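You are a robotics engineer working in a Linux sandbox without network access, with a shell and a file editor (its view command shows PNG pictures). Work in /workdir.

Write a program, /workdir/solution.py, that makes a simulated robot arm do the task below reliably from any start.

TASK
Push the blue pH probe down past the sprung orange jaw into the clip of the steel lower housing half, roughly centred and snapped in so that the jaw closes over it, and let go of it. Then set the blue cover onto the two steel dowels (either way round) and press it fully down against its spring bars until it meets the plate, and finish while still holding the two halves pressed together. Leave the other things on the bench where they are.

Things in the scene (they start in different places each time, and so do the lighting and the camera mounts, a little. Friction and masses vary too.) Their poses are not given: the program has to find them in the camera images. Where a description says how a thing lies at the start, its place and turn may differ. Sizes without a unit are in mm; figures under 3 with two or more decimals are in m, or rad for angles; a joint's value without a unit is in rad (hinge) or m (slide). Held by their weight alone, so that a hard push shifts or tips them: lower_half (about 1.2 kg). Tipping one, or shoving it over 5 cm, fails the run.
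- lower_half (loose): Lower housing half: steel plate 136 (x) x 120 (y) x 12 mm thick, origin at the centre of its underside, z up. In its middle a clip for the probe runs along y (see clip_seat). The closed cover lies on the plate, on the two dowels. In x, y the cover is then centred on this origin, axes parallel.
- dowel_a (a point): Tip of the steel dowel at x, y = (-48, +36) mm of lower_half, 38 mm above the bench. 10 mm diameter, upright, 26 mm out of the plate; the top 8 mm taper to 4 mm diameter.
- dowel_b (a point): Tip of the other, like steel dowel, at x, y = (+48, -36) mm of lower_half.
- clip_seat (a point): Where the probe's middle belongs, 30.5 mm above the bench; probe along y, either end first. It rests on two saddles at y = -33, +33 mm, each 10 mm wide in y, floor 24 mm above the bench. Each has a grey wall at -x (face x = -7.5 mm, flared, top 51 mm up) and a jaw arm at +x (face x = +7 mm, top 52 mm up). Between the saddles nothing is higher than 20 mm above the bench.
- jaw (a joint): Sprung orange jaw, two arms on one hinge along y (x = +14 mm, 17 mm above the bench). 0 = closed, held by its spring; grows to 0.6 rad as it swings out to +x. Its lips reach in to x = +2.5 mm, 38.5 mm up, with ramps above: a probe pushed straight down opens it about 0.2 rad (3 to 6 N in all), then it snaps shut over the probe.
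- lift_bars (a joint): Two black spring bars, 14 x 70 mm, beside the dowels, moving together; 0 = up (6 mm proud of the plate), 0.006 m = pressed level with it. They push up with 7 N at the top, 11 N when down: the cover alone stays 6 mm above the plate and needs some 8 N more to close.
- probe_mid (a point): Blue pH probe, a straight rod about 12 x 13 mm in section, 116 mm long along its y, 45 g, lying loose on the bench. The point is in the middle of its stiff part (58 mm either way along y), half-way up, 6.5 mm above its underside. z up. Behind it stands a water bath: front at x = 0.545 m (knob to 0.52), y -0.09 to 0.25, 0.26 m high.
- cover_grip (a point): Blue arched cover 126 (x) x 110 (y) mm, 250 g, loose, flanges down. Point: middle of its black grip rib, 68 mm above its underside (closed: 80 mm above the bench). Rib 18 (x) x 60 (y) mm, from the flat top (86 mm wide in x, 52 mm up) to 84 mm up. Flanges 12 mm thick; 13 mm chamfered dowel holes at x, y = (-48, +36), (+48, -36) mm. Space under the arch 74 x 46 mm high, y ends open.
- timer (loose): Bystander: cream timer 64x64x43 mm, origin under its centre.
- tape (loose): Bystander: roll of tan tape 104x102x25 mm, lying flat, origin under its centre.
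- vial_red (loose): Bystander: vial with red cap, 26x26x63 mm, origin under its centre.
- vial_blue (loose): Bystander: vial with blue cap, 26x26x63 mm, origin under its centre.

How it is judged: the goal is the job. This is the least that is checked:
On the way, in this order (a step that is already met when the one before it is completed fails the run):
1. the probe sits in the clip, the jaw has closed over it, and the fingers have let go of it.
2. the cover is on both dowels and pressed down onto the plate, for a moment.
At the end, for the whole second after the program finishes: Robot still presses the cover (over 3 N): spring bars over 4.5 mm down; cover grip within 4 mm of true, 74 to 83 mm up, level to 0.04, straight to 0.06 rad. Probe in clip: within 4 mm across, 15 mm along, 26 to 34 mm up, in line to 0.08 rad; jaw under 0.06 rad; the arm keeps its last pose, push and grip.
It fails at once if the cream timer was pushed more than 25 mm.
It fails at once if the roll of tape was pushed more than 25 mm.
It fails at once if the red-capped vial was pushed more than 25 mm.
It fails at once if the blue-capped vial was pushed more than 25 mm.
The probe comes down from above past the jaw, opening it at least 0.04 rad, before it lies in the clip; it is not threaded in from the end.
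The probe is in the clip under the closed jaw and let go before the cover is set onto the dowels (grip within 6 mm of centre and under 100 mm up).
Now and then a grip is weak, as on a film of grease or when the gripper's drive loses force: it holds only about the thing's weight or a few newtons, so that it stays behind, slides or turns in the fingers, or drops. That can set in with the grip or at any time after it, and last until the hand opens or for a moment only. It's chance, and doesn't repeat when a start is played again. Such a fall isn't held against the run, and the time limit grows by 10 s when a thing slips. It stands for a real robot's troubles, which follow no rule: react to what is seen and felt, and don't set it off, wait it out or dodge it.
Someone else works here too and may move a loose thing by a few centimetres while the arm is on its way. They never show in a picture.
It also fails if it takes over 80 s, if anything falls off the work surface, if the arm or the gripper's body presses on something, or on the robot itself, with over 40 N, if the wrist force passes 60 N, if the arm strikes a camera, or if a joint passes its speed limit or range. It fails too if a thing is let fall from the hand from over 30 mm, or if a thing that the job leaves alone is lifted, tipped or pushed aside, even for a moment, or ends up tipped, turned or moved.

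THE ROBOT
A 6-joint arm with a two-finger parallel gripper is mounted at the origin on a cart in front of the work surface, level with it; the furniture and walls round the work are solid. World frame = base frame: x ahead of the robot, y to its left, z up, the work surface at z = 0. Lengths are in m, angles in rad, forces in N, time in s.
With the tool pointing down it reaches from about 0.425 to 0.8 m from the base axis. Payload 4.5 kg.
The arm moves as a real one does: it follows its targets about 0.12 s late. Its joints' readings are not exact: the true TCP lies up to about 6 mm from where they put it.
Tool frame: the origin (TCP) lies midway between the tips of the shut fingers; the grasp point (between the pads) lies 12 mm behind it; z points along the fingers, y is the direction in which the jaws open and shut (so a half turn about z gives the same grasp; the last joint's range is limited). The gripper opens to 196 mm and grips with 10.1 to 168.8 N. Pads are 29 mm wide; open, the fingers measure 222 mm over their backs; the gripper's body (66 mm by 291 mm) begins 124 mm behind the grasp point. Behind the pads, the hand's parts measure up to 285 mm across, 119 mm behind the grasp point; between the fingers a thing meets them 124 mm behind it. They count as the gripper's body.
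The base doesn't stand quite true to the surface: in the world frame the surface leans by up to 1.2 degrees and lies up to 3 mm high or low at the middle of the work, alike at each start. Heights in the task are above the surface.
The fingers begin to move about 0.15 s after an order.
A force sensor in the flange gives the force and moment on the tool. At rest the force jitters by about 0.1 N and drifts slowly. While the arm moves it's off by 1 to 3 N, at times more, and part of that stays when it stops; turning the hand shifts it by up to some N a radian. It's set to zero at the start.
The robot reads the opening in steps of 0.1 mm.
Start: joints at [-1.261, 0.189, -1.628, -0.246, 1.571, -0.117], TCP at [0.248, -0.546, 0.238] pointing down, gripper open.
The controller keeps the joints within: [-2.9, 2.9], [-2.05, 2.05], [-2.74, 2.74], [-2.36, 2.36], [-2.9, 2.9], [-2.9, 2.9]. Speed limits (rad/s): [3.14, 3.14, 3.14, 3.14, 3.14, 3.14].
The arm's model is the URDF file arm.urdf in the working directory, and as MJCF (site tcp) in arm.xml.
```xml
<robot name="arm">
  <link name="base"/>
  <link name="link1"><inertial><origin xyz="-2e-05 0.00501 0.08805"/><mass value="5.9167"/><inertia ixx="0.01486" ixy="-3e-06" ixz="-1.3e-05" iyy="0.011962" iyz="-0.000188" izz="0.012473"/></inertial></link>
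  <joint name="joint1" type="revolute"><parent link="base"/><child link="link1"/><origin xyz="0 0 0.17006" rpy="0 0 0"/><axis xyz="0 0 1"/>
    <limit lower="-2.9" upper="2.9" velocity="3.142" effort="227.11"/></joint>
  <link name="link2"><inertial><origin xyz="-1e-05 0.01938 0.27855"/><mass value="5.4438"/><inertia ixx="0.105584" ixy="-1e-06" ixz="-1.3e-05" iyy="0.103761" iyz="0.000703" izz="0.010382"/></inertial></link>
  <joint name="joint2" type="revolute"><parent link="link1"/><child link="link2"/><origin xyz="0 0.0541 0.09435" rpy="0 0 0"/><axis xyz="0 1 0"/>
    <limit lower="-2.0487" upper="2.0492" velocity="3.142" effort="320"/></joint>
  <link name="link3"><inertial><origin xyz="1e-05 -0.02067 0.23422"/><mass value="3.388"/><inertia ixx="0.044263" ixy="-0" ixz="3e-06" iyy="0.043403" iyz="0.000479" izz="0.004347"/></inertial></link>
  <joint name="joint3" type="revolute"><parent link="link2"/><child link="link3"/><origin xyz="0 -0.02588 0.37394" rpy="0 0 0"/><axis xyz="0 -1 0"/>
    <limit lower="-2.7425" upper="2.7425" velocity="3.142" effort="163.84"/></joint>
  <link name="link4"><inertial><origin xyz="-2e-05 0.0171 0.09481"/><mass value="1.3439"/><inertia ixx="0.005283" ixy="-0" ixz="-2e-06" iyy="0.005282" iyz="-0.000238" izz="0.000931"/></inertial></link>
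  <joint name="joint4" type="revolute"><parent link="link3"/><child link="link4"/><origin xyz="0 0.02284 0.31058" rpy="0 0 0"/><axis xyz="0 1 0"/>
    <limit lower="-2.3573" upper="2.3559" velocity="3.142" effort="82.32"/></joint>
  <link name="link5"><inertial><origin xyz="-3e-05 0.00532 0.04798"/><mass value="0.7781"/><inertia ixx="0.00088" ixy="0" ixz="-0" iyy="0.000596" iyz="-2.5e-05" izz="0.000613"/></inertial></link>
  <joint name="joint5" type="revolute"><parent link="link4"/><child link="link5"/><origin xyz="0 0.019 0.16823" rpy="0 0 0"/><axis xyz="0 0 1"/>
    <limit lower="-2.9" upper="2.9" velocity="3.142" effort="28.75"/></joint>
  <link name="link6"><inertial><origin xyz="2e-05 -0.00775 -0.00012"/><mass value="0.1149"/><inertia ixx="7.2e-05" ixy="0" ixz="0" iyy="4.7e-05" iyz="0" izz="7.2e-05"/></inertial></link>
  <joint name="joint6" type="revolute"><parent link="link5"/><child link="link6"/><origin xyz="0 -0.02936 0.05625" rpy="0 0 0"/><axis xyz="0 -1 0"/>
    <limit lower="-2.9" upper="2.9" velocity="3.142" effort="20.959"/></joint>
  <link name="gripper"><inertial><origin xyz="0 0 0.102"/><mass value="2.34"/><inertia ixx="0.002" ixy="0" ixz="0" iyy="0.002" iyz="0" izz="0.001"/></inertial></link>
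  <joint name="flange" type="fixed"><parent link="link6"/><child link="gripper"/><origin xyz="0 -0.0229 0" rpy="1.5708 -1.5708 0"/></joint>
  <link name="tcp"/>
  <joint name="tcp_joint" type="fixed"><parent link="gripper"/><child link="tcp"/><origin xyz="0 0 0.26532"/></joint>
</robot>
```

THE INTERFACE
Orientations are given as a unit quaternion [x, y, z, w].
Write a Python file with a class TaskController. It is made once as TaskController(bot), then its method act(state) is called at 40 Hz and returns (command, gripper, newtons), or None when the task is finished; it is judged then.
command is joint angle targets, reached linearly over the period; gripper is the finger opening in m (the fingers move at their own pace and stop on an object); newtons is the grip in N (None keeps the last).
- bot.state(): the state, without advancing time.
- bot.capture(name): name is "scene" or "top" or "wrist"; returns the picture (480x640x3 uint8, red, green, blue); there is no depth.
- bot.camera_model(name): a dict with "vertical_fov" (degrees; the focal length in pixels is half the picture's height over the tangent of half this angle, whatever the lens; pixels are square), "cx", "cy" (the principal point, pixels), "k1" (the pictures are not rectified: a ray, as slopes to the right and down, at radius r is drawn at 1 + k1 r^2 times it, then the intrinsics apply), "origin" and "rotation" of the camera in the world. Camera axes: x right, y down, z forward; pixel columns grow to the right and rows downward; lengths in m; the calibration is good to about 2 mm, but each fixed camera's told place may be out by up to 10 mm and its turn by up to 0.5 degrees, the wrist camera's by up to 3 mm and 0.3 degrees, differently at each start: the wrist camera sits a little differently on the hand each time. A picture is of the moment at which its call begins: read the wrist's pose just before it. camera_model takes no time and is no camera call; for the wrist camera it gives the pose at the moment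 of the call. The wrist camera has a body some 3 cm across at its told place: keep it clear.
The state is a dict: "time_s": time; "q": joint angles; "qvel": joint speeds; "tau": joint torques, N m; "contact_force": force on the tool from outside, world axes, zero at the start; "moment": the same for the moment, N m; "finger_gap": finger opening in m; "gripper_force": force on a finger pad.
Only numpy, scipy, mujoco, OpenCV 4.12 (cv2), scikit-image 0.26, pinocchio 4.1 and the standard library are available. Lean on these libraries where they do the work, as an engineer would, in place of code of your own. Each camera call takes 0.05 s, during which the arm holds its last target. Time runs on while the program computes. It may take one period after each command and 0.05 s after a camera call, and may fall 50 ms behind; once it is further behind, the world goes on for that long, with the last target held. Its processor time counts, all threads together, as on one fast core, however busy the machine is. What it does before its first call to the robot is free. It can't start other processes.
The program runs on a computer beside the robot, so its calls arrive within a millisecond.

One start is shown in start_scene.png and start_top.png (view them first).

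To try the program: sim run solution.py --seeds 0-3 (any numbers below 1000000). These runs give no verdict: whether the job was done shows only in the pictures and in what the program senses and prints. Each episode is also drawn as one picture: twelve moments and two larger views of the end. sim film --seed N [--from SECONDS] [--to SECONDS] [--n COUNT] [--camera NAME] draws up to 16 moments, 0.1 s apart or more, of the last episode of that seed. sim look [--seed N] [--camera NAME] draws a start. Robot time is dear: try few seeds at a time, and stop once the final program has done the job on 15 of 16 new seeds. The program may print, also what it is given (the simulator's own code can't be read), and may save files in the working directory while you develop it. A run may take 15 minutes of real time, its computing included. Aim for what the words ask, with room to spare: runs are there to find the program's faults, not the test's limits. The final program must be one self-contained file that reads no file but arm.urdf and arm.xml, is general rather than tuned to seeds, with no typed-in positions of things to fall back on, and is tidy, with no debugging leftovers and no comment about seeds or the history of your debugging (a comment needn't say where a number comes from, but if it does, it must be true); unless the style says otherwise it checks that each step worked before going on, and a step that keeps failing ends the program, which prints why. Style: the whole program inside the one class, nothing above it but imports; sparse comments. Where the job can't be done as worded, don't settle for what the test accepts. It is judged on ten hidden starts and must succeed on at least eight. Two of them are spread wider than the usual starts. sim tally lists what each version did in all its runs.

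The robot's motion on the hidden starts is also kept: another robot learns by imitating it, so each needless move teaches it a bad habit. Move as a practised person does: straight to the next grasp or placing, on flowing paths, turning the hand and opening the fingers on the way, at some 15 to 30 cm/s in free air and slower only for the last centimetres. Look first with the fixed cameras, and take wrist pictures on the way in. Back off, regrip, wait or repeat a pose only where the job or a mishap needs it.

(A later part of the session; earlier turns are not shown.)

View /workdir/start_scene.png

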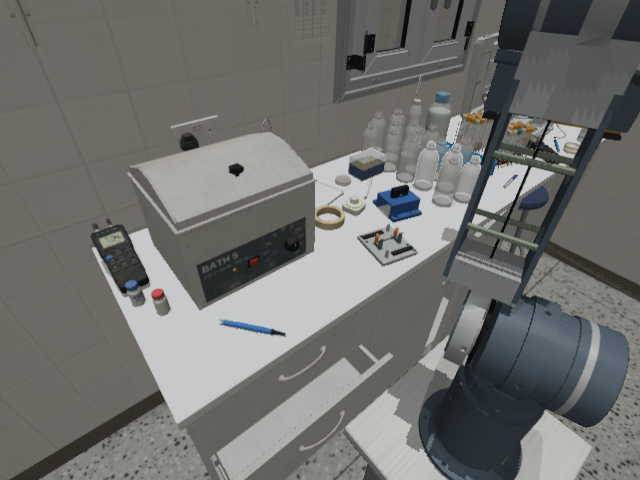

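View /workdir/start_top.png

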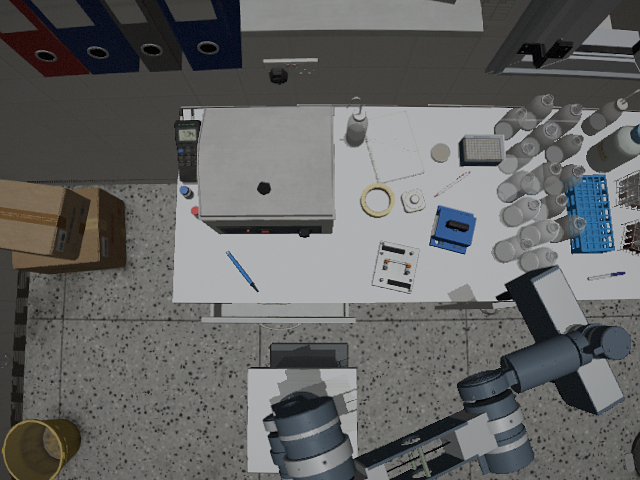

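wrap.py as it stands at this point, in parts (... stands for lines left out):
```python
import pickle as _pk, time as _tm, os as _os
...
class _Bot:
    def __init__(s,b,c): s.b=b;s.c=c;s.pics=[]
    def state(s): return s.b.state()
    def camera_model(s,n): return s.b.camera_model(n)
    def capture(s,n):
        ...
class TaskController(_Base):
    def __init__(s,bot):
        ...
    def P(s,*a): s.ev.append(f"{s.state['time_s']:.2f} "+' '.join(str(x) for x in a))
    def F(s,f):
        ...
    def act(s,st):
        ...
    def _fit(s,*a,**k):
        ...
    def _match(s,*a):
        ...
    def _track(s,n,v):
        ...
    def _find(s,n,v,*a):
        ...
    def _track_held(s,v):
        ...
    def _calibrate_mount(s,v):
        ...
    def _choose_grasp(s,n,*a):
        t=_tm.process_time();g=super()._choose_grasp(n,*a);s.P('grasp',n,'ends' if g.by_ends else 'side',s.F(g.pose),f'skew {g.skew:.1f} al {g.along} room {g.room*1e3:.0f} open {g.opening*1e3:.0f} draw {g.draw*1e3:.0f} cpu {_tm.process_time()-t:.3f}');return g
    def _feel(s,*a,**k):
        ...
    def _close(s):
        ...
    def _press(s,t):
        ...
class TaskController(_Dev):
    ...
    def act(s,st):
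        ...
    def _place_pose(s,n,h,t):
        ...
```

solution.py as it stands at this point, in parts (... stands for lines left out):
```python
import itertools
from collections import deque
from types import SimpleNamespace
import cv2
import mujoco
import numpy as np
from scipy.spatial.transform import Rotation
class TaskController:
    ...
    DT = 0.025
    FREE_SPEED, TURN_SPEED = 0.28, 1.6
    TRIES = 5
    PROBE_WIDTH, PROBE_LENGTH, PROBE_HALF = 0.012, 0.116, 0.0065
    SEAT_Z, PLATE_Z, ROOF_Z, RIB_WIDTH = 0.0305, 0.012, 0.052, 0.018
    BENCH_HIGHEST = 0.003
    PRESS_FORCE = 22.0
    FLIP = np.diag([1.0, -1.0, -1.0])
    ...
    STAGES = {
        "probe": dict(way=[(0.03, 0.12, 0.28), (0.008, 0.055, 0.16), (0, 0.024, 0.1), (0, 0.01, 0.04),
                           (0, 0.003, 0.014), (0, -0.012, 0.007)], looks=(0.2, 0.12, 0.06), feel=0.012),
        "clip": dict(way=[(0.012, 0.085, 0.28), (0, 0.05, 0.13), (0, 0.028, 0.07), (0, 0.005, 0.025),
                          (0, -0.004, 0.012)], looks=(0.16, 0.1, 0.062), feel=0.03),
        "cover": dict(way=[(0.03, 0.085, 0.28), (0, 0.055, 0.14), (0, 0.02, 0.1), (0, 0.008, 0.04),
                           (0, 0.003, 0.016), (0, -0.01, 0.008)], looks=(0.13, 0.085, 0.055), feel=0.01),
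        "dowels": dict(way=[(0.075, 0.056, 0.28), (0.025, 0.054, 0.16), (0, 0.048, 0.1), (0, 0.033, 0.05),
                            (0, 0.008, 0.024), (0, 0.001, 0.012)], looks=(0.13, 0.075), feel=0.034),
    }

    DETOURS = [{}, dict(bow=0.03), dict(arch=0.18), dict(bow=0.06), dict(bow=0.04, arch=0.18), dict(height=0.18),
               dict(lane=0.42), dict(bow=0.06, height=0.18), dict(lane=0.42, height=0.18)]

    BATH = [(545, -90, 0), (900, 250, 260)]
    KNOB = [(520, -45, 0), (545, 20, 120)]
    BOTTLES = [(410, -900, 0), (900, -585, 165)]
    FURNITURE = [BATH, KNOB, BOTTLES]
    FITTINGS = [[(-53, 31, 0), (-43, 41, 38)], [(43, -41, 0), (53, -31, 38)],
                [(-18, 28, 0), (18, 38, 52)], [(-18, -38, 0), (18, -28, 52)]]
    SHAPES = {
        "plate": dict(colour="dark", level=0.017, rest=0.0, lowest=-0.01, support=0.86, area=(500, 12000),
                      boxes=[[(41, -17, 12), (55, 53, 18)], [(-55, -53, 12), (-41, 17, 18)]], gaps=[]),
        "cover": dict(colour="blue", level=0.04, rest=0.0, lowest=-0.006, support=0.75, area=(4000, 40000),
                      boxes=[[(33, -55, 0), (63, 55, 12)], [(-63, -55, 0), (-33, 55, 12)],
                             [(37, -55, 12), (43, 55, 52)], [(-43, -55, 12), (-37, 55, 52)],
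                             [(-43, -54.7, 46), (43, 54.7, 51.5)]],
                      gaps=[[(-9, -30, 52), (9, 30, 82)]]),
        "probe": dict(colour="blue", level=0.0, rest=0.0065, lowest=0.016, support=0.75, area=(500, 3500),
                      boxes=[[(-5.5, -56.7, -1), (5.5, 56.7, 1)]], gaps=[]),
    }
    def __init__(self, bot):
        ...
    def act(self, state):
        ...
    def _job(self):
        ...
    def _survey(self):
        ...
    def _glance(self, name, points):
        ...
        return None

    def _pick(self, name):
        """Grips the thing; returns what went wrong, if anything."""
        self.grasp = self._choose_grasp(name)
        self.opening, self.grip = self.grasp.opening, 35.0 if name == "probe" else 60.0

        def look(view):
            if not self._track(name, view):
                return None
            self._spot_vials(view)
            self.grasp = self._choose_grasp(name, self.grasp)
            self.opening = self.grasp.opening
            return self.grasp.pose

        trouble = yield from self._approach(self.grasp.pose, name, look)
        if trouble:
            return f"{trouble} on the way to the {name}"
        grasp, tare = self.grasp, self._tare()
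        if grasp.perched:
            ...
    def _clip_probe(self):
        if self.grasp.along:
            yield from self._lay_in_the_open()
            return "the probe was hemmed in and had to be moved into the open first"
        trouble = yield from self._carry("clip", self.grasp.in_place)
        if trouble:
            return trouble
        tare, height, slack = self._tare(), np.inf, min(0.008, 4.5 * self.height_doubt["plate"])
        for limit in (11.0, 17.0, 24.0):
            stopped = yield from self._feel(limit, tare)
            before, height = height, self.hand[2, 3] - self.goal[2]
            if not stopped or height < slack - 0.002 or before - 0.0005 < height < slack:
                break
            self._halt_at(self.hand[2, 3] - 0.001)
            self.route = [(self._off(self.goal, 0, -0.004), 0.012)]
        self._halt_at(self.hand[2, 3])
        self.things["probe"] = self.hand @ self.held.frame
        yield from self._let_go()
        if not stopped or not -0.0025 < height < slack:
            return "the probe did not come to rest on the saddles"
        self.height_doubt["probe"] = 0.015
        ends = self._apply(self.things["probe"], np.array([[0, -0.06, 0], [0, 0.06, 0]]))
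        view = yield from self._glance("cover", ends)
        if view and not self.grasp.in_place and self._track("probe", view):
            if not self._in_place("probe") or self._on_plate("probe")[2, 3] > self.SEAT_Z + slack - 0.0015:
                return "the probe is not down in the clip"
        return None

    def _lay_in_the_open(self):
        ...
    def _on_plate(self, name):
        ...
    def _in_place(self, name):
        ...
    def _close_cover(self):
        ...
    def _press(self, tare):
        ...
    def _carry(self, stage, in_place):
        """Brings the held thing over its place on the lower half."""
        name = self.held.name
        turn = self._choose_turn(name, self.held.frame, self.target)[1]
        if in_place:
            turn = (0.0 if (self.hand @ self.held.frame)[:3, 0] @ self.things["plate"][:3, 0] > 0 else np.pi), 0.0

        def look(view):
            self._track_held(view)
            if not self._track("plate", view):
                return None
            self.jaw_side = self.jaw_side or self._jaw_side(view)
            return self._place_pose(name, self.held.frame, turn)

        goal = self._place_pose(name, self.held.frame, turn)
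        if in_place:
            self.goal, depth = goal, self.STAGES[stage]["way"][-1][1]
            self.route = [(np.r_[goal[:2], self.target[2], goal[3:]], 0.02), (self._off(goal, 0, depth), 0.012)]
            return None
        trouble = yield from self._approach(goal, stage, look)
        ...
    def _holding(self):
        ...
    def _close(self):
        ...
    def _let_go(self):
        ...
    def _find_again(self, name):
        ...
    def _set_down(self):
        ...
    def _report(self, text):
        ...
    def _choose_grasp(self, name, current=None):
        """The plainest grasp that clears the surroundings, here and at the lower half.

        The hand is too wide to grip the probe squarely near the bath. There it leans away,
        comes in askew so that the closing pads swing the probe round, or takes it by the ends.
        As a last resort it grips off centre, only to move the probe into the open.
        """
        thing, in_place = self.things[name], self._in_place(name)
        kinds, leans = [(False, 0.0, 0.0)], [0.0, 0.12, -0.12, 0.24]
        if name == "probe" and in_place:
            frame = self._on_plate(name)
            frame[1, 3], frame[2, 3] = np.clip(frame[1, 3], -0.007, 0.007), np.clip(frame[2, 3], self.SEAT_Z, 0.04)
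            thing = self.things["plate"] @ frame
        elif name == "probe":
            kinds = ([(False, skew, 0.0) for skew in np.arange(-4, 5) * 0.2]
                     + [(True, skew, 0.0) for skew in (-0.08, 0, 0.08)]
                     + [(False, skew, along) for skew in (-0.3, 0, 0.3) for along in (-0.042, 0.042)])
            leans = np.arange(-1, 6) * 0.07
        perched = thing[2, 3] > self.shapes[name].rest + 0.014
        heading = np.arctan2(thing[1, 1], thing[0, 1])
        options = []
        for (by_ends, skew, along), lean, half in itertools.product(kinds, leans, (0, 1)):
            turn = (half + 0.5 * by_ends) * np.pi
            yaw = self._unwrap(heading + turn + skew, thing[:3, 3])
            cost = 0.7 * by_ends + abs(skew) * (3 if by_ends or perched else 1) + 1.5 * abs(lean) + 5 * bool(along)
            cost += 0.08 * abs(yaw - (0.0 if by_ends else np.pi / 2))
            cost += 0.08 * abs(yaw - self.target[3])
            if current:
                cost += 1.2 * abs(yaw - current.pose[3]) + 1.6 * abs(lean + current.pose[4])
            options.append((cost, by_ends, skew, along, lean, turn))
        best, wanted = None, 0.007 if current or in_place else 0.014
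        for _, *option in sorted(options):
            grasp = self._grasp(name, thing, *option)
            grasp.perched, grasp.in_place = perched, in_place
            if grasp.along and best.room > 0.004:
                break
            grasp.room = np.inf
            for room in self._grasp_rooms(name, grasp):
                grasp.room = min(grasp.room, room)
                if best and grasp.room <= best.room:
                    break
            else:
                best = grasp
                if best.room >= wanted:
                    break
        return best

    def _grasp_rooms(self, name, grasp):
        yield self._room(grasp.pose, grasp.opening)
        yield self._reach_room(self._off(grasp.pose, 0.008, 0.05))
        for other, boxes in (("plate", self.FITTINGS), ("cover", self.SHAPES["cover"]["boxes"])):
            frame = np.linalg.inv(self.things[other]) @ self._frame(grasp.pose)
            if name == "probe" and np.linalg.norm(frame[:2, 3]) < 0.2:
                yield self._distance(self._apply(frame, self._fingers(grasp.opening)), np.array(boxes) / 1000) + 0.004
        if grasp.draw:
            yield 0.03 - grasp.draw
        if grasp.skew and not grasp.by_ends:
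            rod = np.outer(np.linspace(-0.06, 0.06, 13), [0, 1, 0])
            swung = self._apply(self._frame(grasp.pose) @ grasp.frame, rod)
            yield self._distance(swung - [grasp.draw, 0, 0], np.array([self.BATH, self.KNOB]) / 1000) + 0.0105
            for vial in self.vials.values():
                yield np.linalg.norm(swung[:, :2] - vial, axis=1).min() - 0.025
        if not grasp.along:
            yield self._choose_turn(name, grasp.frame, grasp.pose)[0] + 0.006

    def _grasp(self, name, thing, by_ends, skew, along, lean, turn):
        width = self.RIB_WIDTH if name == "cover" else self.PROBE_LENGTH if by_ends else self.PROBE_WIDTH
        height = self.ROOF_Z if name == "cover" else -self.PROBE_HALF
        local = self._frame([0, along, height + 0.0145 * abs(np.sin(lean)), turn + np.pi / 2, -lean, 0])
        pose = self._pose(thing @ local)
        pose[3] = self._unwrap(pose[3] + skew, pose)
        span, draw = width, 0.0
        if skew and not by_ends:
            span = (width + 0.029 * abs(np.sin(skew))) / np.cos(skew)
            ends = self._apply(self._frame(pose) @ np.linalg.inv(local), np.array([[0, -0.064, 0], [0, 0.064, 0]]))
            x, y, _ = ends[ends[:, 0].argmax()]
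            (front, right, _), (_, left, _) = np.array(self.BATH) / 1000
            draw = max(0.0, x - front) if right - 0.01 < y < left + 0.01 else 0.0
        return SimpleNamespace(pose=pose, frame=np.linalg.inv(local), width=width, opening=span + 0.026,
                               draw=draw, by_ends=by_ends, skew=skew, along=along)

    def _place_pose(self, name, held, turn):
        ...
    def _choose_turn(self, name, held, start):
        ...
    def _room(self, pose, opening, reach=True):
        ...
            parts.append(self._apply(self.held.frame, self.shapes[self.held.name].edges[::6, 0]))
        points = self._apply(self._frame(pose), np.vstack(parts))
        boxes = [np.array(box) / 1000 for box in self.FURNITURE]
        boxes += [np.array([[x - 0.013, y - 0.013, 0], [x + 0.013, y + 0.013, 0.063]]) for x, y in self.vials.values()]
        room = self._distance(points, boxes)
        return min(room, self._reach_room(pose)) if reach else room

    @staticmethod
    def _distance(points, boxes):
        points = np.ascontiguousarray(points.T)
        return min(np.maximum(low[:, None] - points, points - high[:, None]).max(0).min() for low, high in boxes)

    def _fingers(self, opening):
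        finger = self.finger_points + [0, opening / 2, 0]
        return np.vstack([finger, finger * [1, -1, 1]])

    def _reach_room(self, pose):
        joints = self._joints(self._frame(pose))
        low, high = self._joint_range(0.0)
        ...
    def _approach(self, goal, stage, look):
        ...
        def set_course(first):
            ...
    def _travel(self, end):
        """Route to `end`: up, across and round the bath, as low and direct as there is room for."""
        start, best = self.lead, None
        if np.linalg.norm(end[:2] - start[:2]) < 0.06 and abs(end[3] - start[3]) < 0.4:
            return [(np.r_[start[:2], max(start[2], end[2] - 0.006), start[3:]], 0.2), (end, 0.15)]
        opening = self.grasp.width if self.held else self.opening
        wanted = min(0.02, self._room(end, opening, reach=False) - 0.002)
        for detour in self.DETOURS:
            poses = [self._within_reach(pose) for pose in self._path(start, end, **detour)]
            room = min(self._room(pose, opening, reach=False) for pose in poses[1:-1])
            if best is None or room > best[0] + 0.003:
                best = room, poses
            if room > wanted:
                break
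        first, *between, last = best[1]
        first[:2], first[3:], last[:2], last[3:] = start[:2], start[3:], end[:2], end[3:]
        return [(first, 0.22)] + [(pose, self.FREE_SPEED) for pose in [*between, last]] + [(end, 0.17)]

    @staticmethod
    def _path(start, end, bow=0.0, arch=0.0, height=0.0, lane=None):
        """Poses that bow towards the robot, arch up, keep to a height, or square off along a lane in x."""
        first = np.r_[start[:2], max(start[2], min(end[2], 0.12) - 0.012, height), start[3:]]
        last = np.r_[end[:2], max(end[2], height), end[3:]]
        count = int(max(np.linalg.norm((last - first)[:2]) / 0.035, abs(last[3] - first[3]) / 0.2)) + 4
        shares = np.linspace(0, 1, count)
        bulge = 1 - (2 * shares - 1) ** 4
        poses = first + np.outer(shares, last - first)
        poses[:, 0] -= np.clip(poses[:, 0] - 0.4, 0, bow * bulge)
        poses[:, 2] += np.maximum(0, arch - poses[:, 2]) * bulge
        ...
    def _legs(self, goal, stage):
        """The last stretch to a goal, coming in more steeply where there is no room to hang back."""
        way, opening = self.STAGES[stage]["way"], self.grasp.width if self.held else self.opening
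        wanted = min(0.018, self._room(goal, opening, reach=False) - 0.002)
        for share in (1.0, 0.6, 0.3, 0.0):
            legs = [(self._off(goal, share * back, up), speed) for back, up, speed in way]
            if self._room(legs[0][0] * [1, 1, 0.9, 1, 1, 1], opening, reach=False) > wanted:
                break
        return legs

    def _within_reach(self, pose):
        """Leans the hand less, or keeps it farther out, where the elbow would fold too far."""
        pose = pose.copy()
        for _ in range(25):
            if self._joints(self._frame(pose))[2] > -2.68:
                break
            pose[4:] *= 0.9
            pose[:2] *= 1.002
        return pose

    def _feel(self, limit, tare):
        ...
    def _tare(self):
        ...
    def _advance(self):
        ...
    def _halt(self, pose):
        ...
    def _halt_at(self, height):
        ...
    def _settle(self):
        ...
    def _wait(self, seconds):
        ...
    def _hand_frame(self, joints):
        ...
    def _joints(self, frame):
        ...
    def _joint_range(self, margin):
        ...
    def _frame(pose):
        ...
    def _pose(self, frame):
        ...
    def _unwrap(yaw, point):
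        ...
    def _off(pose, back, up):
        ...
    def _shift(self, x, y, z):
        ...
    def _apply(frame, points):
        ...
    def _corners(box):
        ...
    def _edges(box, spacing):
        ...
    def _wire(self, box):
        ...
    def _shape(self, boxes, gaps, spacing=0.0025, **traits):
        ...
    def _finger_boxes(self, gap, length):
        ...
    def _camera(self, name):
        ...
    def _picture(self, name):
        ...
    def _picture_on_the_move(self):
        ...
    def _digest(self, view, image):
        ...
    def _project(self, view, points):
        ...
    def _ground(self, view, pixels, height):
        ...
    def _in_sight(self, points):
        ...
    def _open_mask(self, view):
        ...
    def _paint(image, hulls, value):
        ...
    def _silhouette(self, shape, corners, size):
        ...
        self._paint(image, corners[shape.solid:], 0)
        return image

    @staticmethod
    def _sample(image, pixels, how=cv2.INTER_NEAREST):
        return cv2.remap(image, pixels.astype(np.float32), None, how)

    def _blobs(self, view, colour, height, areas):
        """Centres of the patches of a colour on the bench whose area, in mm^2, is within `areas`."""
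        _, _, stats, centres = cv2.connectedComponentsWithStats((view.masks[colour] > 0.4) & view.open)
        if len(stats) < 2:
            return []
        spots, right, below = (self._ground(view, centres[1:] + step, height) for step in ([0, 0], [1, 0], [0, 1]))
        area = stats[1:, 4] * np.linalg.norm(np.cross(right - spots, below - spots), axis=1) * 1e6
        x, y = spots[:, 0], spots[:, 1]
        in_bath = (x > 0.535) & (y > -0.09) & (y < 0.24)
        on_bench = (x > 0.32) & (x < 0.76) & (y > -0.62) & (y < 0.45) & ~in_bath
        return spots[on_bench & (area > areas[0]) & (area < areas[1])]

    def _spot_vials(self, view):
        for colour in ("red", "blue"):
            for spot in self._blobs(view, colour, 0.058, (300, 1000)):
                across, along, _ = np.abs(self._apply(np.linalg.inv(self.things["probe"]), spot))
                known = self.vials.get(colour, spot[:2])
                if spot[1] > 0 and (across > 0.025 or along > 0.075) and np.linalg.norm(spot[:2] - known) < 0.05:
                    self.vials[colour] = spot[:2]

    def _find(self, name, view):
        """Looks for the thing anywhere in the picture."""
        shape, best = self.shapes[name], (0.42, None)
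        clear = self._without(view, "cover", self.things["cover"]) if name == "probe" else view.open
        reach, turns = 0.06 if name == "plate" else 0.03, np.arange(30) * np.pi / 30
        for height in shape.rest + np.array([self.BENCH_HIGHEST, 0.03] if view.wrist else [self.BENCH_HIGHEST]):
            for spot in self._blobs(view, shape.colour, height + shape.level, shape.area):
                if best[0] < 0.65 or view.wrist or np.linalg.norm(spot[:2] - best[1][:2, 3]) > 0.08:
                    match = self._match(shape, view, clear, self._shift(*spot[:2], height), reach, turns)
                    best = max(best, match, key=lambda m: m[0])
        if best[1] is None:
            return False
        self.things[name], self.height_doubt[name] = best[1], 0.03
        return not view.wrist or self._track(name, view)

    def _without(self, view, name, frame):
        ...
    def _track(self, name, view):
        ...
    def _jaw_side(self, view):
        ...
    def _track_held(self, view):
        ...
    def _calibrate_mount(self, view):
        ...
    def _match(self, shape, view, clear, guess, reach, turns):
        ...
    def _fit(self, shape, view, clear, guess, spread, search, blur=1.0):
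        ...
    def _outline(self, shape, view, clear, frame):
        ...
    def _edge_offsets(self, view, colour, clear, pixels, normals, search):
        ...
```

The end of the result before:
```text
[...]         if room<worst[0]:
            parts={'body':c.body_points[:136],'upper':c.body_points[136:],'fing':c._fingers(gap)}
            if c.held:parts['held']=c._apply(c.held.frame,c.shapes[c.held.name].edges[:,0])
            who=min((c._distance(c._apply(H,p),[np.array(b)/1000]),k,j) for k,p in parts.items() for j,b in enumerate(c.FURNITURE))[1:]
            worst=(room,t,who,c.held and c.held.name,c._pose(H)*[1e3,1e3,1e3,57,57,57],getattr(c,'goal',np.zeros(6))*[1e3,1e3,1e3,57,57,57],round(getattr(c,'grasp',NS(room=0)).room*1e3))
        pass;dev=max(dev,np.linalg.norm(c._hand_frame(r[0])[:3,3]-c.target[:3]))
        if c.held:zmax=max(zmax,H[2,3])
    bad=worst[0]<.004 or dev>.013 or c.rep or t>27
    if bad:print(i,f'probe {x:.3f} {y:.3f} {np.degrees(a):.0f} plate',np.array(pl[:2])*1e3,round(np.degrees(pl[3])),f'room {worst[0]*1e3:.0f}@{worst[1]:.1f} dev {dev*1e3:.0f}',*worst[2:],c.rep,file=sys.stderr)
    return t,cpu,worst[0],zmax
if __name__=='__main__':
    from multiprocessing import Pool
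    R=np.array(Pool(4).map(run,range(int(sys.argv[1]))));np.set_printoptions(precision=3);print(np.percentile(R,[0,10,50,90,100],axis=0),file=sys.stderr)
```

```bash
cd /workdir && cat t8.py | head -30; cat rp.py | head -30; python - <<'EOF'
import pickle,numpy as np,cv2
np.set_printoptions(precision=3,suppress=True)
d=pickle.load(open('d/rbig.pkl','rb'))
for st,t,h,o in d['log'][-4:]:print(st['time_s'],h[:3,3],np.array(st['contact_force']),np.array(st['moment']),st['finger_gap'])
print([ (p[3],p[2]['time_s']) for p in d['pics']])
ims=[p[0] for p in d['pics'][-3:]]
cv2.imwrite('p.png',cv2.resize(np.vstack([np.clip(i[:300]*2.5,0,255).astype(np.uint8) for i in ims]),None,fx=1.6,fy=1.6)[...,::-1])
EOF
```

View /workdir/p.png

```text
from rp import *
for r in map(int,sys.argv[1:]):
    D,b,c,P=load(r);print('run',r)
    of=c._fit;lg=[]
    def fit(*a):
        f=of(*a);lg.append(f and (round(float(f.support),2),int(f.count)));return f
    c._fit=fit
    for p in P[1:]:
        t=p[2]['time_s'];b.p=p;t0=time.process_time();v=c._picture('wrist');c.things={k:x.copy() for k,x in p[4].items()};c.held=p[5] and NS(name=p[5][0],frame=p[5][1].copy())
        ev=[e for e in D['ev'] if abs(float(e.split()[0])-t)<.03 and e.split()[1]=='track']
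        if c.held and c.held.name=='cover':
            o=''
            for sp in [0.002, 0.01, 0.0003, 1e-4, 1e-4, 0.02], [0.002, 0.02, 0.03, 0.2, 1e-4, 0.02]:
                f=of(c.shapes['cover'],v,v.open,v.hand@c.held.frame,sp,24);o+=f' {f.support:.2f} {F(c,np.linalg.inv(v.hand)@f.frame)}'
            print(f'  {t:.2f} held',o)
        for e in ev:
            n=e.split()[2];c.height_doubt[n]=.008 if t<5 or n!='plate' else .002;lg.clear();ok=c._track(n,v)
            old=np.array(e.split('[')[1].split(']')[0].split(),float);new=F(c,c.things[n])
            if str(ok)!=e.split()[3] or not ok or np.abs(old-new)[:2].max()>1.5:print(f'  {t:.2f}',n,ok,lg,new[:4],'was',e.split()[3],old[:4],round(time.process_time()-t0,3))
import pickle,time,sys,cv2,numpy as np
from types import SimpleNamespace as NS
from solution import TaskController as T
np.set_printoptions(precision=1,suppress=True,linewidth=170)
class Bot:
    def camera_model(s,n):return s.p[1]
    def capture(s,n):return s.p[0]
    def state(s):return s.p[2]
def load(r):
    D=pickle.load(open(f'd/r{r}.pkl','rb'));b=Bot();c=T(b);P=[p for p in D['pics'] if p[3]=='wrist'];b.p=P[0];c._calibrate_mount(c._picture('wrist'));return D,b,c,P
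def F(c,f):p=c._pose(f);return np.r_[p[:3]*1e3,np.degrees(p[3:])]
3.6333 [0.516 0.077 0.072] [-1.414  2.688 -0.591] [0.198 0.959 0.018] 0.14204
3.6583 [0.517 0.077 0.069] [-1.452  2.138  0.634] [0.202 0.956 0.02 ] 0.14204
3.6833 [0.518 0.077 0.066] [-2.041  1.395  0.057] [0.189 0.947 0.023] 0.14204
3.7083 [0.519 0.076 0.063] [-2.925  1.134  0.568] [0.227 1.064 0.062] 0.14204
[('top', 0.0), ('wrist', 0.05), ('wrist', 1.4333), ('wrist', 2.7583), ('wrist', 3.3083), ('wrist', 3.7083)]
```

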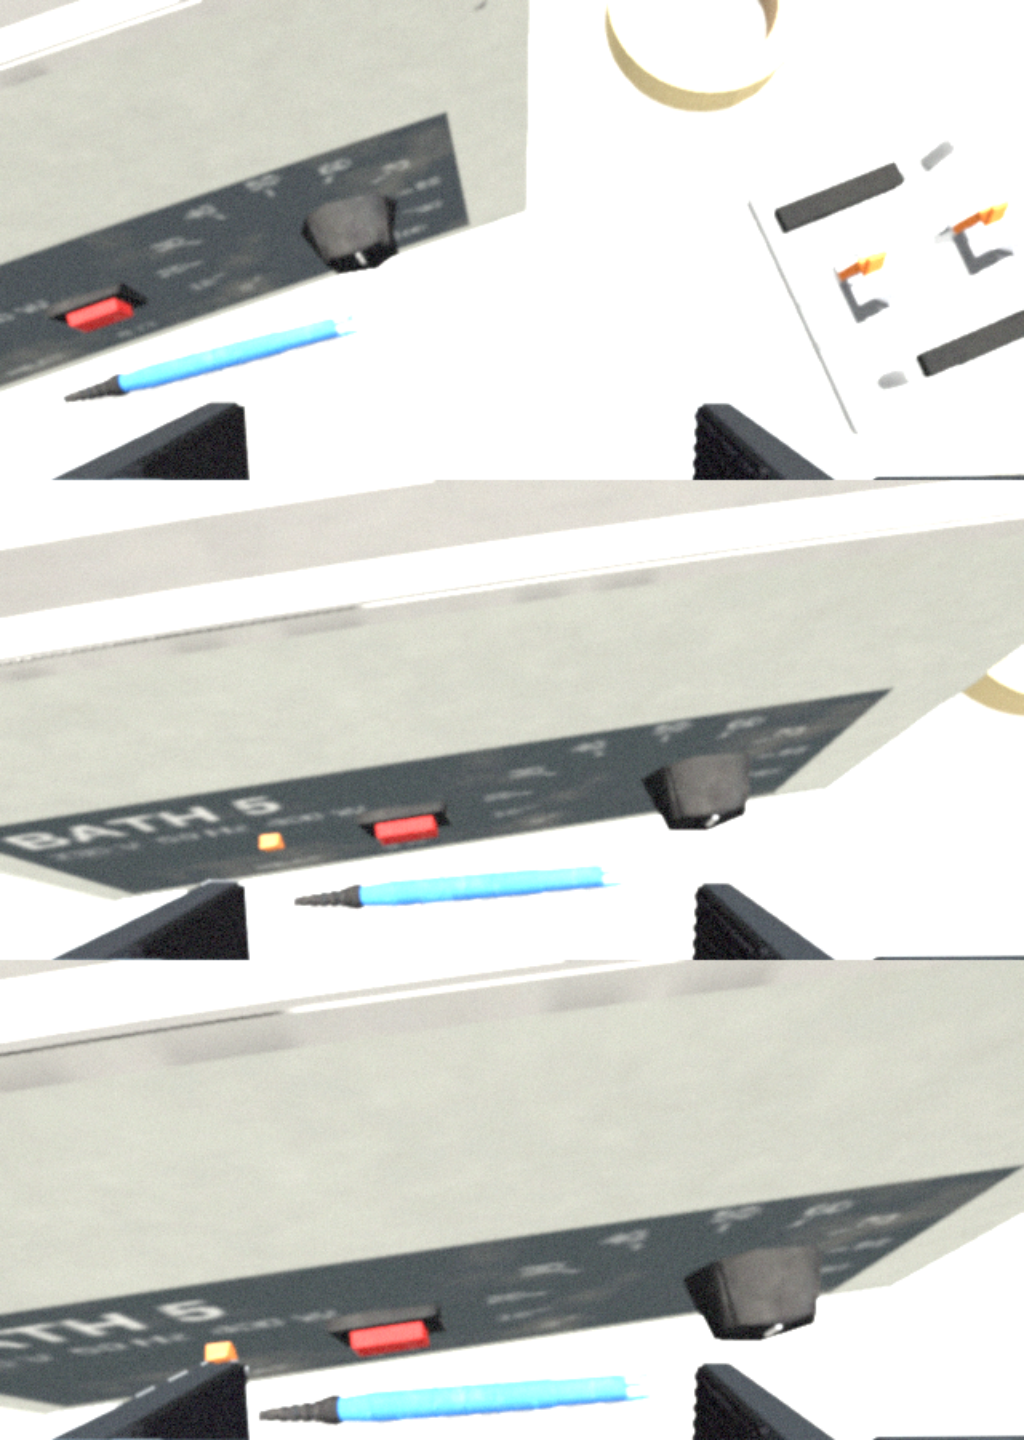

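```bash
cd /workdir && cat > t11.py <<'EOF'
from rp import *
D,b,c,P=load('big')
V=[]
for p in P[-3:]:
    b.p=p;V.append(c._camera('wrist'))
def tri(pts):
    A=np.zeros((3,3));B=np.zeros(3);R=[]
    for i,p in enumerate(pts):
        if p is None:continue
        px=(np.array(p,float)-[0,480*i])/1.6
        o=V[i].frame[:3,3];d=c._ground(V[i],px[None],0)[0]-o;d/=np.linalg.norm(d);M=np.eye(3)-np.outer(d,d);A+=M;B+=M@o;R.append((M,o))
    x=np.linalg.solve(A,B);return x*1e3,[round(np.linalg.norm(M@(x-o))*1e3,1) for M,o in R]
for n,p in dict(mark=[(360,257),(712,819),(774,1330)],knobTL=[(305,226),(645,782),(686,1277)],knobBL=[(333,268),(668,827),(723,1337)],knobR=[(397,250),(749,806),(815,1320)],
  switch=[(100,315),(406,828),(389,1338)],lamp=[None,(271,841),(221,1352)],panelTR=[(445,113),(892,689),None],corner=[(525,210),(826,786),(890,1285)],panelBR=[(468,225),(782,790),(843,1286)]).items():print(n,*tri(p))
H=D['log'][-1][2];H=c._shift(.002,0,-.009)@H
for n,p in dict(body=c.body_points[:136],upper=c.body_points[136:],f=c._fingers(.142)).items():
    q=c._apply(H,p)*1e3
    for s in (1,-1):
        k=q[(q[:,1]-76)*s>0];print(n,s,k[k[:,0].argmax()])
print(V[-1].frame[:3,3]*1e3)
EOF
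python t11.py; cat > t12.py <<'EOF'
from rp import *
import glob
D,b,c,P=load(17);b.p=D['pics'][0]
for i in range(40):
    im=cv2.imread(f'looks/top_{i}.png')[...,::-1].copy();b.p=(im,)+tuple(D['pics'][0][1:]);v=c._picture('top');c.things={}
    o=[]
    for n in c.shapes:
        o.append(F(c,c.things[n])[[0,1,3]].round() if c._find(n,v) else None)
    print(i,*o)
EOF
python t12.py
```

```text
mark [522.2 -14.5  95.4] [np.float64(0.6), np.float64(0.3), np.float64(0.4)]
knobTL [544.    4.3  85.8] [np.float64(2.6), np.float64(1.9), np.float64(0.8)]
knobBL [524.   -1.3  86.9] [np.float64(1.3), np.float64(1.4), np.float64(0.9)]
knobR [523.9 -29.7  89.1] [np.float64(1.5), np.float64(1.9), np.float64(0.5)]
switch [540.   95.4  87.3] [np.float64(0.4), np.float64(0.0), np.float64(0.4)]
lamp [543.6 144.8  89. ] [np.float64(0.0), np.float64(0.0)]
panelTR [543.5 -63.7 145.9] [np.float64(0.5), np.float64(0.5)]
corner [542.6 -92.8  15.8] [np.float64(0.5), np.float64(0.2), np.float64(0.6)]
panelBR [539.6 -62.7  39.2] [np.float64(1.3), np.float64(0.4), np.float64(1.2)]
body 1 [531.6 222.6 188.1]
body -1 [517.8  41.3 297.8]
upper 1 [520.9  77.3 306.2]
upper -1 [522.4  67.9 297.8]
f 1 [548.3 156.8  58.7]
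f -1 [521.8   4.   58.8]
[493.   63.3 316.1]
0 [ 469. -253. -204.] [ 439. -471.    6.] [ 733. -544.    0.]
1 [ 451. -193.   18.] [ 601. -328.   48.] [483. 245. 138.]
2 [ 492. -237. -198.] [ 570. -412.  132.] [433. 236.   0.]
3 [ 482. -276.    0.] [ 549. -428.    6.] [466. 109.  54.]
4 [ 455. -243. -198.] [ 435. -416.   18.] [438.  61. 150.]
5 [ 476. -229. -192.] [ 527. -416.   24.] [524. 247. 174.]
6 [ 474. -129. -186.] [ 466. -316.  114.] [550. 270. 168.]
7 [ 485. -126. -192.] [ 542. -332.   30.] [535. 295. 144.]
8 [ 430. -176.   12.] [ 479. -376.   30.] [417. 152. 174.]
9 [ 428. -283.    6.] [ 490. -445.   42.] [426. 292. 138.]
10 [ 481. -126. -192.] [ 456. -325.   36.] [426.  96.  54.]
11 [ 430. -196. -204.] [ 422. -447.   18.] [385. 188.  12.]
12 [ 426. -230. -198.] [ 594. -275.    0.] [497. 133. 168.]
13 [ 556. -153. -192.] [ 427. -368.   96.] [444. 338. 138.]
14 [ 417. -231.   12.] [ 530. -380.  126.] [ 744. -526.    0.]
15 [ 460. -145. -198.] [ 452. -387. -204.] [438.  53.  42.]
16 [ 454. -164. -186.] [ 473. -376.   36.] [479.  89.  30.]
17 [ 459. -271. -186.] [ 511. -436.   12.] [487. 127.  42.]
18 [ 463. -194. -198.] [ 453. -384.   78.] [ 746. -533.    0.]
19 [ 455. -184. -198.] [ 435. -423.    0.] [436. 154. 144.]
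20 [ 474. -196.    0.] [ 466. -384.   48.] [473.  69. 174.]
21 [ 442. -179. -198.] [ 448. -363.  114.] [457. 321.  90.]
22 [ 432. -167.    6.] [ 482. -321.   90.] [482. 317. 174.]
23 [ 469. -135. -198.] [ 569. -303.   54.] [564. 369.  42.]
24 [ 447. -269.    0.] [ 437. -476.   96.] [515. 106.  30.]
25 [ 448. -230. -186.] [ 510. -403.   66.] [437.  17. 162.]
26 [ 492. -261.    6.] [ 517. -420.   18.] [483. 186.  72.]
27 [ 500. -149. -192.] [ 448. -331.   30.] [517. 246. 174.]
28 [ 456. -232. -198.] [ 534. -414.   60.] [447. 203.   0.]
29 [ 435. -164. -192.] [ 499. -416. -210.] [416.  26.  48.]
30 [ 429. -198.    0.] [ 466. -389.  120.] [461. 184. 114.]
31 [ 454. -222. -186.] [ 523. -379.  102.] [484. 136.  42.]
32 [ 449. -114. -186.] [ 451. -278.    6.] [387. 308. 174.]
33 [ 424. -288. -192.] [ 426. -456. -204.] [445.  20. 114.]
34 [ 491. -231.    6.] [ 569. -424.   30.] [461. 137.  66.]
35 [ 447. -223.   18.] [ 516. -376.  114.] [447.  78.  78.]
36 [ 415. -242. -186.] [ 521. -434. -186.] [487. 253.  36.]
37 [ 480. -197.    6.] [ 406. -364. -204.] [467.  65.  96.]
38 [ 419. -323.    0.] [ 481. -475.    6.] [445.  32. 174.]
39 [ 473. -148. -186.] [ 449. -321.   54.] [528. 321.  96.]
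```

```bash
cd /workdir && cat > t13.py <<'EOF'
from rp import *
def go(c,b,p,tag):
    b.p=p;v=c._picture('top');c.things={}
    c._find('plate',v);c._find('cover',v)
    sh=c.shapes['probe'];clear=c._without(v,'cover',c.things['cover']);o=[]
    for s in c._blobs(v,'blue',.0095,sh.area):
        m=c._match(sh,v,clear,c._shift(*s[:2],.0095),.03,np.arange(30)*np.pi/30);o.append((round(m[0],2),(m[1][:2,3]*1e3).round().tolist()))
    print(tag,o)
for r in list(range(3,18))+['big']:
    D,b,c,P=load(r);go(c,b,D['pics'][0],r)
D,b,c,P=load(17)
for i in (0,14,18,5,24,27):
    go(c,b,(cv2.imread(f'looks/top_{i}.png')[...,::-1].copy(),)+tuple(D['pics'][0][1:]),f'look{i}')
cv2.imwrite('p.png',np.hstack([cv2.imread(f'looks/top_{i}.png')[80:330,140:560] for i in (0,14,18)]))
EOF
python t13.py
```

View /workdir/p.png

```text
3 [(0.18, [633.0, 329.0]), (0.83, [466.0, 16.0])]
4 [(0.17, [646.0, 337.0]), (0.76, [516.0, 237.0])]
5 [(0.17, [663.0, 353.0]), (0.79, [418.0, -32.0])]
6 [(0.83, [533.0, 315.0])]
7 [(0.18, [678.0, 363.0]), (0.83, [418.0, 269.0])]
8 [(0.17, [642.0, 372.0]), (0.82, [451.0, 212.0])]
9 [(0.17, [651.0, 342.0]), (0.82, [429.0, 212.0])]
10 [(0.16, [680.0, 344.0]), (0.72, [455.0, 78.0])]
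11 [(0.77, [452.0, 24.0])]
12 [(0.16, [680.0, 344.0]), (0.72, [455.0, 78.0])]
13 [(0.17, [647.0, 378.0]), (0.23, [420.0, -260.0]), (0.74, [434.0, 136.0])]
14 [(0.79, [419.0, 182.0])]
15 [(0.78, [461.0, 236.0])]
16 [(0.18, [676.0, 343.0]), (0.77, [459.0, -11.0])]
17 [(0.18, [657.0, 337.0]), (0.77, [437.0, 97.0])]
big [(0.79, [503.0, 74.0])]
look0 [(0.79, [733.0, -544.0]), (0.18, [679.0, 373.0]), (0.75, [412.0, 289.0])]
look14 [(0.82, [744.0, -526.0]), (0.82, [503.0, 272.0])]
look18 [(0.81, [746.0, -533.0]), (0.18, [652.0, 349.0]), (0.77, [415.0, 211.0])]
look5 [(0.63, [745.0, -517.0]), (0.17, [680.0, 391.0]), (0.78, [524.0, 247.0])]
look24 [(0.17, [697.0, 350.0]), (0.8, [515.0, 106.0])]
look27 [(0.69, [745.0, -510.0]), (0.17, [685.0, 371.0]), (0.78, [517.0, 246.0])]
```

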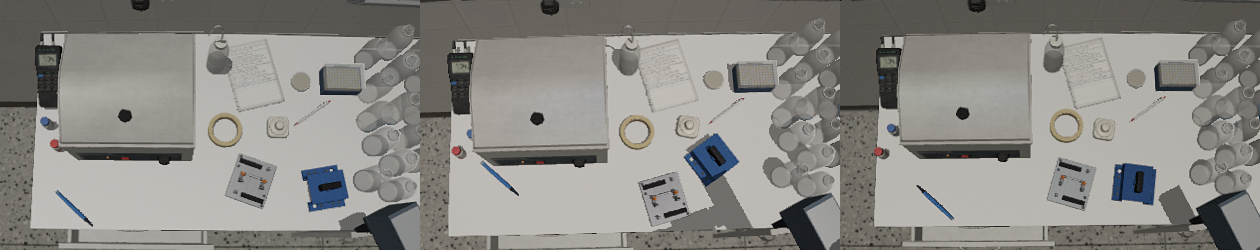

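```bash
cd /workdir && cat > e4.py <<'EOF'
exec(open('ed.py').read())
R("KNOB = [(520, -45, 0), (545, 20, 120)]","KNOB = [(520, -42, 58), (545, 12, 120)]")
R('''    BATH = [(545''','''    # Ways to grip the probe: (by its ends, skew, offset from its middle, only to move it into the open).
    PROBE_GRIPS = ([(False, skew, 0.0, False) for skew in np.arange(-4, 5) * 0.2]
                   + [(True, skew, offset, False) for skew, offset in ((-0.08, 0), (0, 0), (0.08, 0), (0, 0.005))]
                   + [(True, skew, 0.012 - 0.058 * abs(skew), True) for skew in (-0.2, -0.1, 0, 0.1, 0.2)]
                   + [(False, skew, offset, True) for skew in np.arange(-3, 4) * 0.28 for offset in (-0.042, 0.042)])

    BATH = [(545''')
R('''        def look(view):
            if not self._track(name, view):
                return None
            self._spot_vials(view)
            self.grasp = self._choose_grasp(name, self.grasp)
''','''        def look(view):
            if not self._track(name, view):
                return None
            self._spot_vials(view)
            self.grasp = self._choose_grasp(name, self.grasp)
            if self._room(self.grasp.pose, self.grasp.opening) < 0:
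                raise RuntimeError(f"there is no room for the hand to grip the {name}")
''')
R("        if self.grasp.along:\n            yield from self._lay","        if self.grasp.makeshift:\n            yield from self._lay")
R("kinds, leans = [(False, 0.0, 0.0)], [0.0, 0.12, -0.12, 0.24]","kinds, leans = [(False, 0.0, 0.0, False)], [0.0, 0.12, -0.12, 0.24]")
R('''            kinds = ([(False, skew, 0.0) for skew in np.arange(-4, 5) * 0.2]
                     + [(True, skew, 0.0) for skew in (-0.08, 0, 0.08)]
                     + [(False, skew, along) for skew in (-0.3, 0, 0.3) for along in (-0.042, 0.042)])
            leans = np.arange(-1, 6) * 0.07
''','''            kinds, leans = self.PROBE_GRIPS, np.arange(-1, 6) * 0.07
''')
R("for (by_ends, skew, along), lean, half in","for (by_ends, skew, offset, makeshift), lean, half in")
R('''            cost = 0.7 * by_ends + abs(skew) * (3 if by_ends or perched else 1) + 1.5 * abs(lean) + 5 * bool(along)
''','''            cost = 0.7 * by_ends + abs(skew) * (3 if by_ends or perched else 1) + 1.5 * abs(lean)
            cost += 5 * makeshift + 40 * offset * by_ends
''')
R("options.append((cost, by_ends, skew, along, lean, turn))","options.append((cost, makeshift, by_ends, skew, offset, lean, turn))")
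R('''        for _, *option in sorted(options):
            grasp = self._grasp(name, thing, *option)
            grasp.perched, grasp.in_place = perched, in_place
            if grasp.along and best.room > 0.004:
                break
            grasp.room = np.inf
''','''        for _, makeshift, *option in sorted(options):
            if makeshift and best.room > 0.005:
                break
            grasp = self._grasp(name, thing, *option)
            grasp.perched, grasp.in_place, grasp.makeshift, grasp.room = perched, in_place, makeshift, np.inf
''')
R("yield self._reach_room(self._off(grasp.pose, 0.008, 0.05))","yield self._reach_room(self._off(grasp.pose, max(0.008, self._slant(grasp.pose, 0.05)), 0.05))")
R('''            yield 0.03 - grasp.draw
''','''            yield (0.07 if grasp.makeshift else 0.03) - grasp.draw
''')
R("        if not grasp.along:\n","        if not grasp.makeshift:\n")
R("def _grasp(self, name, thing, by_ends, skew, along, lean, turn):","def _grasp(self, name, thing, by_ends, skew, offset, lean, turn):")
R('''        local = self._frame([0, along, height + 0.0145 * abs(np.sin(lean)), turn + np.pi / 2, -lean, 0])
''','''        spot = [offset * np.sin(turn), -offset * np.cos(turn), height + 0.0145 * abs(np.sin(lean))]
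        local = self._frame([*spot, turn + np.pi / 2, -lean, 0])
''')
R("draw=draw, by_ends=by_ends, skew=skew, along=along)","draw=draw, by_ends=by_ends, skew=skew)")
R('''            legs = [(self._off(goal, share * back, up), speed) for back, up, speed in way]
''','''            legs = [(self._off(goal, max(share * back, self._slant(goal, up) * (stage == "probe")), up), speed)
                    for back, up, speed in way]
''')
R('''    def _within_reach(self, pose):''','''    @staticmethod
    def _slant(pose, up):
        """How far back a leaning hand goes as it rises along its fingers, out from under the knob."""
        return np.clip(up, 0, 0.055) * np.tan(max(0.0, -pose[4]))

    def _within_reach(self, pose):''')
R('''        start, best = self.lead, None
''','''        start, best, exit_leg = self.lead, None, []
        if start[2] < 0.02 and start[4] < -0.1:
            start = self._off(start, self._slant(start, 0.055), 0.055)
            exit_leg = [(start, 0.2)]
''')
R("            return [(np.r_[start[:2], max(","            return exit_leg + [(np.r_[start[:2], max(")
R("        return [(first, 0.22)] + [","        return exit_leg + [(first, 0.22)] + [")
R("def _blobs(self, view, colour, height, areas):","def _blobs(self, view, colour, height, areas, bath_front):")
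R("in_bath = (x > 0.535)","in_bath = (x > bath_front)")
R("& (y < 0.45) & ~in_bath","& (y < 0.45) & (np.hypot(x, y) < 0.85) & ~in_bath")
R("0.058, (300, 1000)):","0.058, (300, 1000), 0.535):")
R("height + shape.level, shape.area):","height + shape.level, shape.area, 0.57):")
W()
EOF
python e4.py; sed -i 's/al {g.along}/mk {g.makeshift} off {g.frame[0,3]*1e3:.0f}/' wrap.py
python t12.py > d/t12b.txt; awk '{print}' d/t12b.txt | head -40
cat > t14.py <<'EOF'
import sys,time,numpy as np
from solution import TaskController as T
from multiprocessing import Pool
def sample(rng):
    def ok(x,y,a,m):
        e=np.array([x,y])+np.outer(np.linspace(-.058,.058,15),[np.cos(a),np.sin(a)])
        return np.hypot(x,y)>.41 and not((e[:,0]>.539-m)&(e[:,1]<.256+m)).any()
    while 1:
        x,y,a=rng.uniform(.39,.54),rng.uniform(-.02,.33),rng.uniform(-1.57,1.57)
        if ok(x,y,a,.008):break
    x0,y0=x,y
    if rng.random()<.5:
        while 1:
            r,t=rng.uniform(.015,.035),rng.uniform(0,6.283);x,y=x0+r*np.cos(t),y0+r*np.sin(t)
            if ok(x,y,a,0):break
    return x0,y0,x,y,a
def run(i):
    rng=np.random.default_rng(i);c=T(None);_,_,x,y,a=sample(rng)
    c.things={'probe':c._frame([x,y,.0095,a-np.pi/2,0,0]),'plate':c._frame([.46,-.25,0,0,0,0]),'cover':c._frame([.5,-.43,0,0,0,0])};c.target=np.array([.3,-.3,.2,-.7,0,0])
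    t=time.process_time();g=c._choose_grasp('probe');t=time.process_time()-t
    return x,y,np.degrees(a),g.room*1e3,g.makeshift,g.by_ends,g.skew,g.frame[0,3]*1e3,g.draw*1e3,g.pose[4],t
if __name__=='__main__':
    R=np.array(Pool(4).map(run,range(1500)),float);np.set_printoptions(precision=3,suppress=True,linewidth=170)
    print('makeshift',R[:,4].mean(),'ends',R[:,5].mean(),[(k,(R[:,3]<k).mean()) for k in (0,3,5,7)],'cpu',np.percentile(R[:,-1],[50,90,100]))
    print(R[(R[:,3]<5)|(R[:,4]>0)])
EOF
OMP_NUM_THREADS=1 python t14.py
```

```text
0 [ 469. -253. -204.] [ 439. -471.    6.] [412. 289. 132.]
1 [ 451. -193.   18.] [ 601. -328.   48.] [483. 245. 138.]
2 [ 492. -237. -198.] [ 570. -412.  132.] [433. 236.   0.]
3 [ 482. -276.    0.] [ 549. -428.    6.] [466. 109.  54.]
4 [ 455. -243. -198.] [ 435. -416.   18.] [438.  61. 150.]
5 [ 476. -229. -192.] [ 527. -416.   24.] [524. 247. 174.]
6 [ 474. -129. -186.] [ 466. -316.  114.] [550. 270. 168.]
7 [ 485. -126. -192.] [ 542. -332.   30.] [535. 295. 144.]
8 [ 430. -176.   12.] [ 479. -376.   30.] [417. 152. 174.]
9 [ 428. -283.    6.] [ 490. -445.   42.] [426. 292. 138.]
10 [ 481. -126. -192.] [ 456. -325.   36.] [426.  96.  54.]
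11 [ 430. -196. -204.] [ 422. -447.   18.] [385. 188.  12.]
12 [ 426. -230. -198.] [ 594. -275.    0.] [497. 133. 168.]
13 [ 556. -153. -192.] [ 427. -368.   96.] [444. 338. 138.]
14 [ 417. -231.   12.] [ 530. -380.  126.] [503. 272. 138.]
15 [ 460. -145. -198.] [ 452. -387. -204.] [438.  53.  42.]
16 [ 454. -164. -186.] [ 473. -376.   36.] [479.  89.  30.]
17 [ 459. -271. -186.] [ 511. -436.   12.] [487. 127.  42.]
18 [ 463. -194. -198.] [ 453. -384.   78.] [415. 211. 138.]
19 [ 455. -184. -198.] [ 435. -423.    0.] [436. 154. 144.]
20 [ 474. -196.    0.] [ 466. -384.   48.] [473.  69. 174.]
21 [ 442. -179. -198.] [ 448. -363.  114.] [457. 321.  90.]
22 [ 432. -167.    6.] [ 482. -321.   90.] [482. 317. 174.]
23 [ 469. -135. -198.] [ 569. -303.   54.] [564. 369.  42.]
24 [ 447. -269.    0.] [ 437. -476.   96.] [515. 106.  30.]
25 [ 448. -230. -186.] [ 510. -403.   66.] [437.  17. 162.]
26 [ 492. -261.    6.] [ 517. -420.   18.] [483. 186.  72.]
27 [ 500. -149. -192.] [ 448. -331.   30.] [517. 246. 174.]
28 [ 456. -232. -198.] [ 534. -414.   60.] [447. 203.   0.]
29 [ 435. -164. -192.] [ 499. -416. -210.] [416.  26.  48.]
30 [ 429. -198.    0.] [ 466. -389.  120.] [461. 184. 114.]
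31 [ 454. -222. -186.] [ 523. -379.  102.] [484. 136.  42.]
32 [ 449. -114. -186.] [ 451. -278.    6.] [387. 308. 174.]
33 [ 424. -288. -192.] [ 426. -456. -204.] [445.  20. 114.]
34 [ 491. -231.    6.] [ 569. -424.   30.] [461. 137.  66.]
35 [ 447. -223.   18.] [ 516. -376.  114.] [447.  78.  78.]
36 [ 415. -242. -186.] [ 521. -434. -186.] [487. 253.  36.]
37 [ 480. -197.    6.] [ 406. -364. -204.] [467.  65.  96.]
38 [ 419. -323.    0.] [ 481. -475.    6.] [445.  32. 174.]
39 [ 473. -148. -186.] [ 449. -321.   54.] [528. 321.  96.]
makeshift 0.014 ends 0.2633333333333333 [(0, np.float64(0.0006666666666666666)), (3, np.float64(0.0013333333333333333)), (5, np.float64(0.0013333333333333333)), (7, np.float64(0.008666666666666666))] cpu [0.009 0.037 0.125]
[[  0.511   0.182 -66.81    5.925   1.      0.      0.     39.978   0.     -0.35    0.073]
 [  0.503   0.057 -68.15   11.912   1.      0.      0.84   41.053  41.912  -0.28    0.105]
 [  0.518   0.182 -76.185   5.747   1.      0.      0.84   41.053  56.026  -0.28    0.11 ]
 [  0.517   0.192 -76.355   9.938   1.      0.      0.84   41.053  55.543  -0.28    0.107]
 [  0.521   0.084 -74.222  -0.886   1.      1.     -0.2     0.9     0.     -0.35    0.113]
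 [  0.538   0.096  89.429   0.782   1.      1.      0.     11.796   0.     -0.35    0.114]
 [  0.514   0.09   75.52    7.978   1.      1.      0.     12.222   0.     -0.28    0.111]
 [  0.528   0.12   85.394   8.149   1.      1.      0.     12.222   0.     -0.28    0.116]
 [  0.51    0.104 -66.873   7.75    1.      0.      0.84   41.802  48.827  -0.21    0.107]
 [  0.509  -0.006 -70.977   5.535   1.      0.      0.84   39.978  48.285  -0.35    0.118]
 [  0.503   0.101  68.575  10.3     1.      0.     -0.84   41.053  42.225  -0.28    0.094]
 [  0.518  -0.01   71.92    7.066   1.      0.     -0.84   41.053  56.534  -0.28    0.108]
 [  0.522   0.14   81.543   8.79    1.      1.      0.     12.222   0.     -0.28    0.113]
 [  0.521   0.078 -84.096   6.892   1.      1.     -0.1     6.647   0.     -0.28    0.11 ]
 [  0.518   0.052 -77.067   6.311   1.      1.     -0.2     0.9     0.     -0.35    0.125]
 [  0.523   0.039  79.432   7.165   1.      1.      0.1     6.647   0.     -0.28    0.111]
 [  0.502   0.089  66.519   9.12    1.      0.     -0.84   41.802  40.69   -0.21    0.097]
 [  0.514   0.178 -76.278   7.299   1.      0.      0.84   41.802  52.43   -0.21    0.1  ]
 [  0.515   0.006  76.856   9.273   1.      1.      0.     12.222   0.     -0.28    0.107]
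 [  0.519   0.089  78.669   8.021   1.      1.      0.     12.222   0.     -0.28    0.119]
 [  0.514   0.087 -76.28    6.289   1.      1.     -0.1     6.348   0.     -0.35    0.125]]
```

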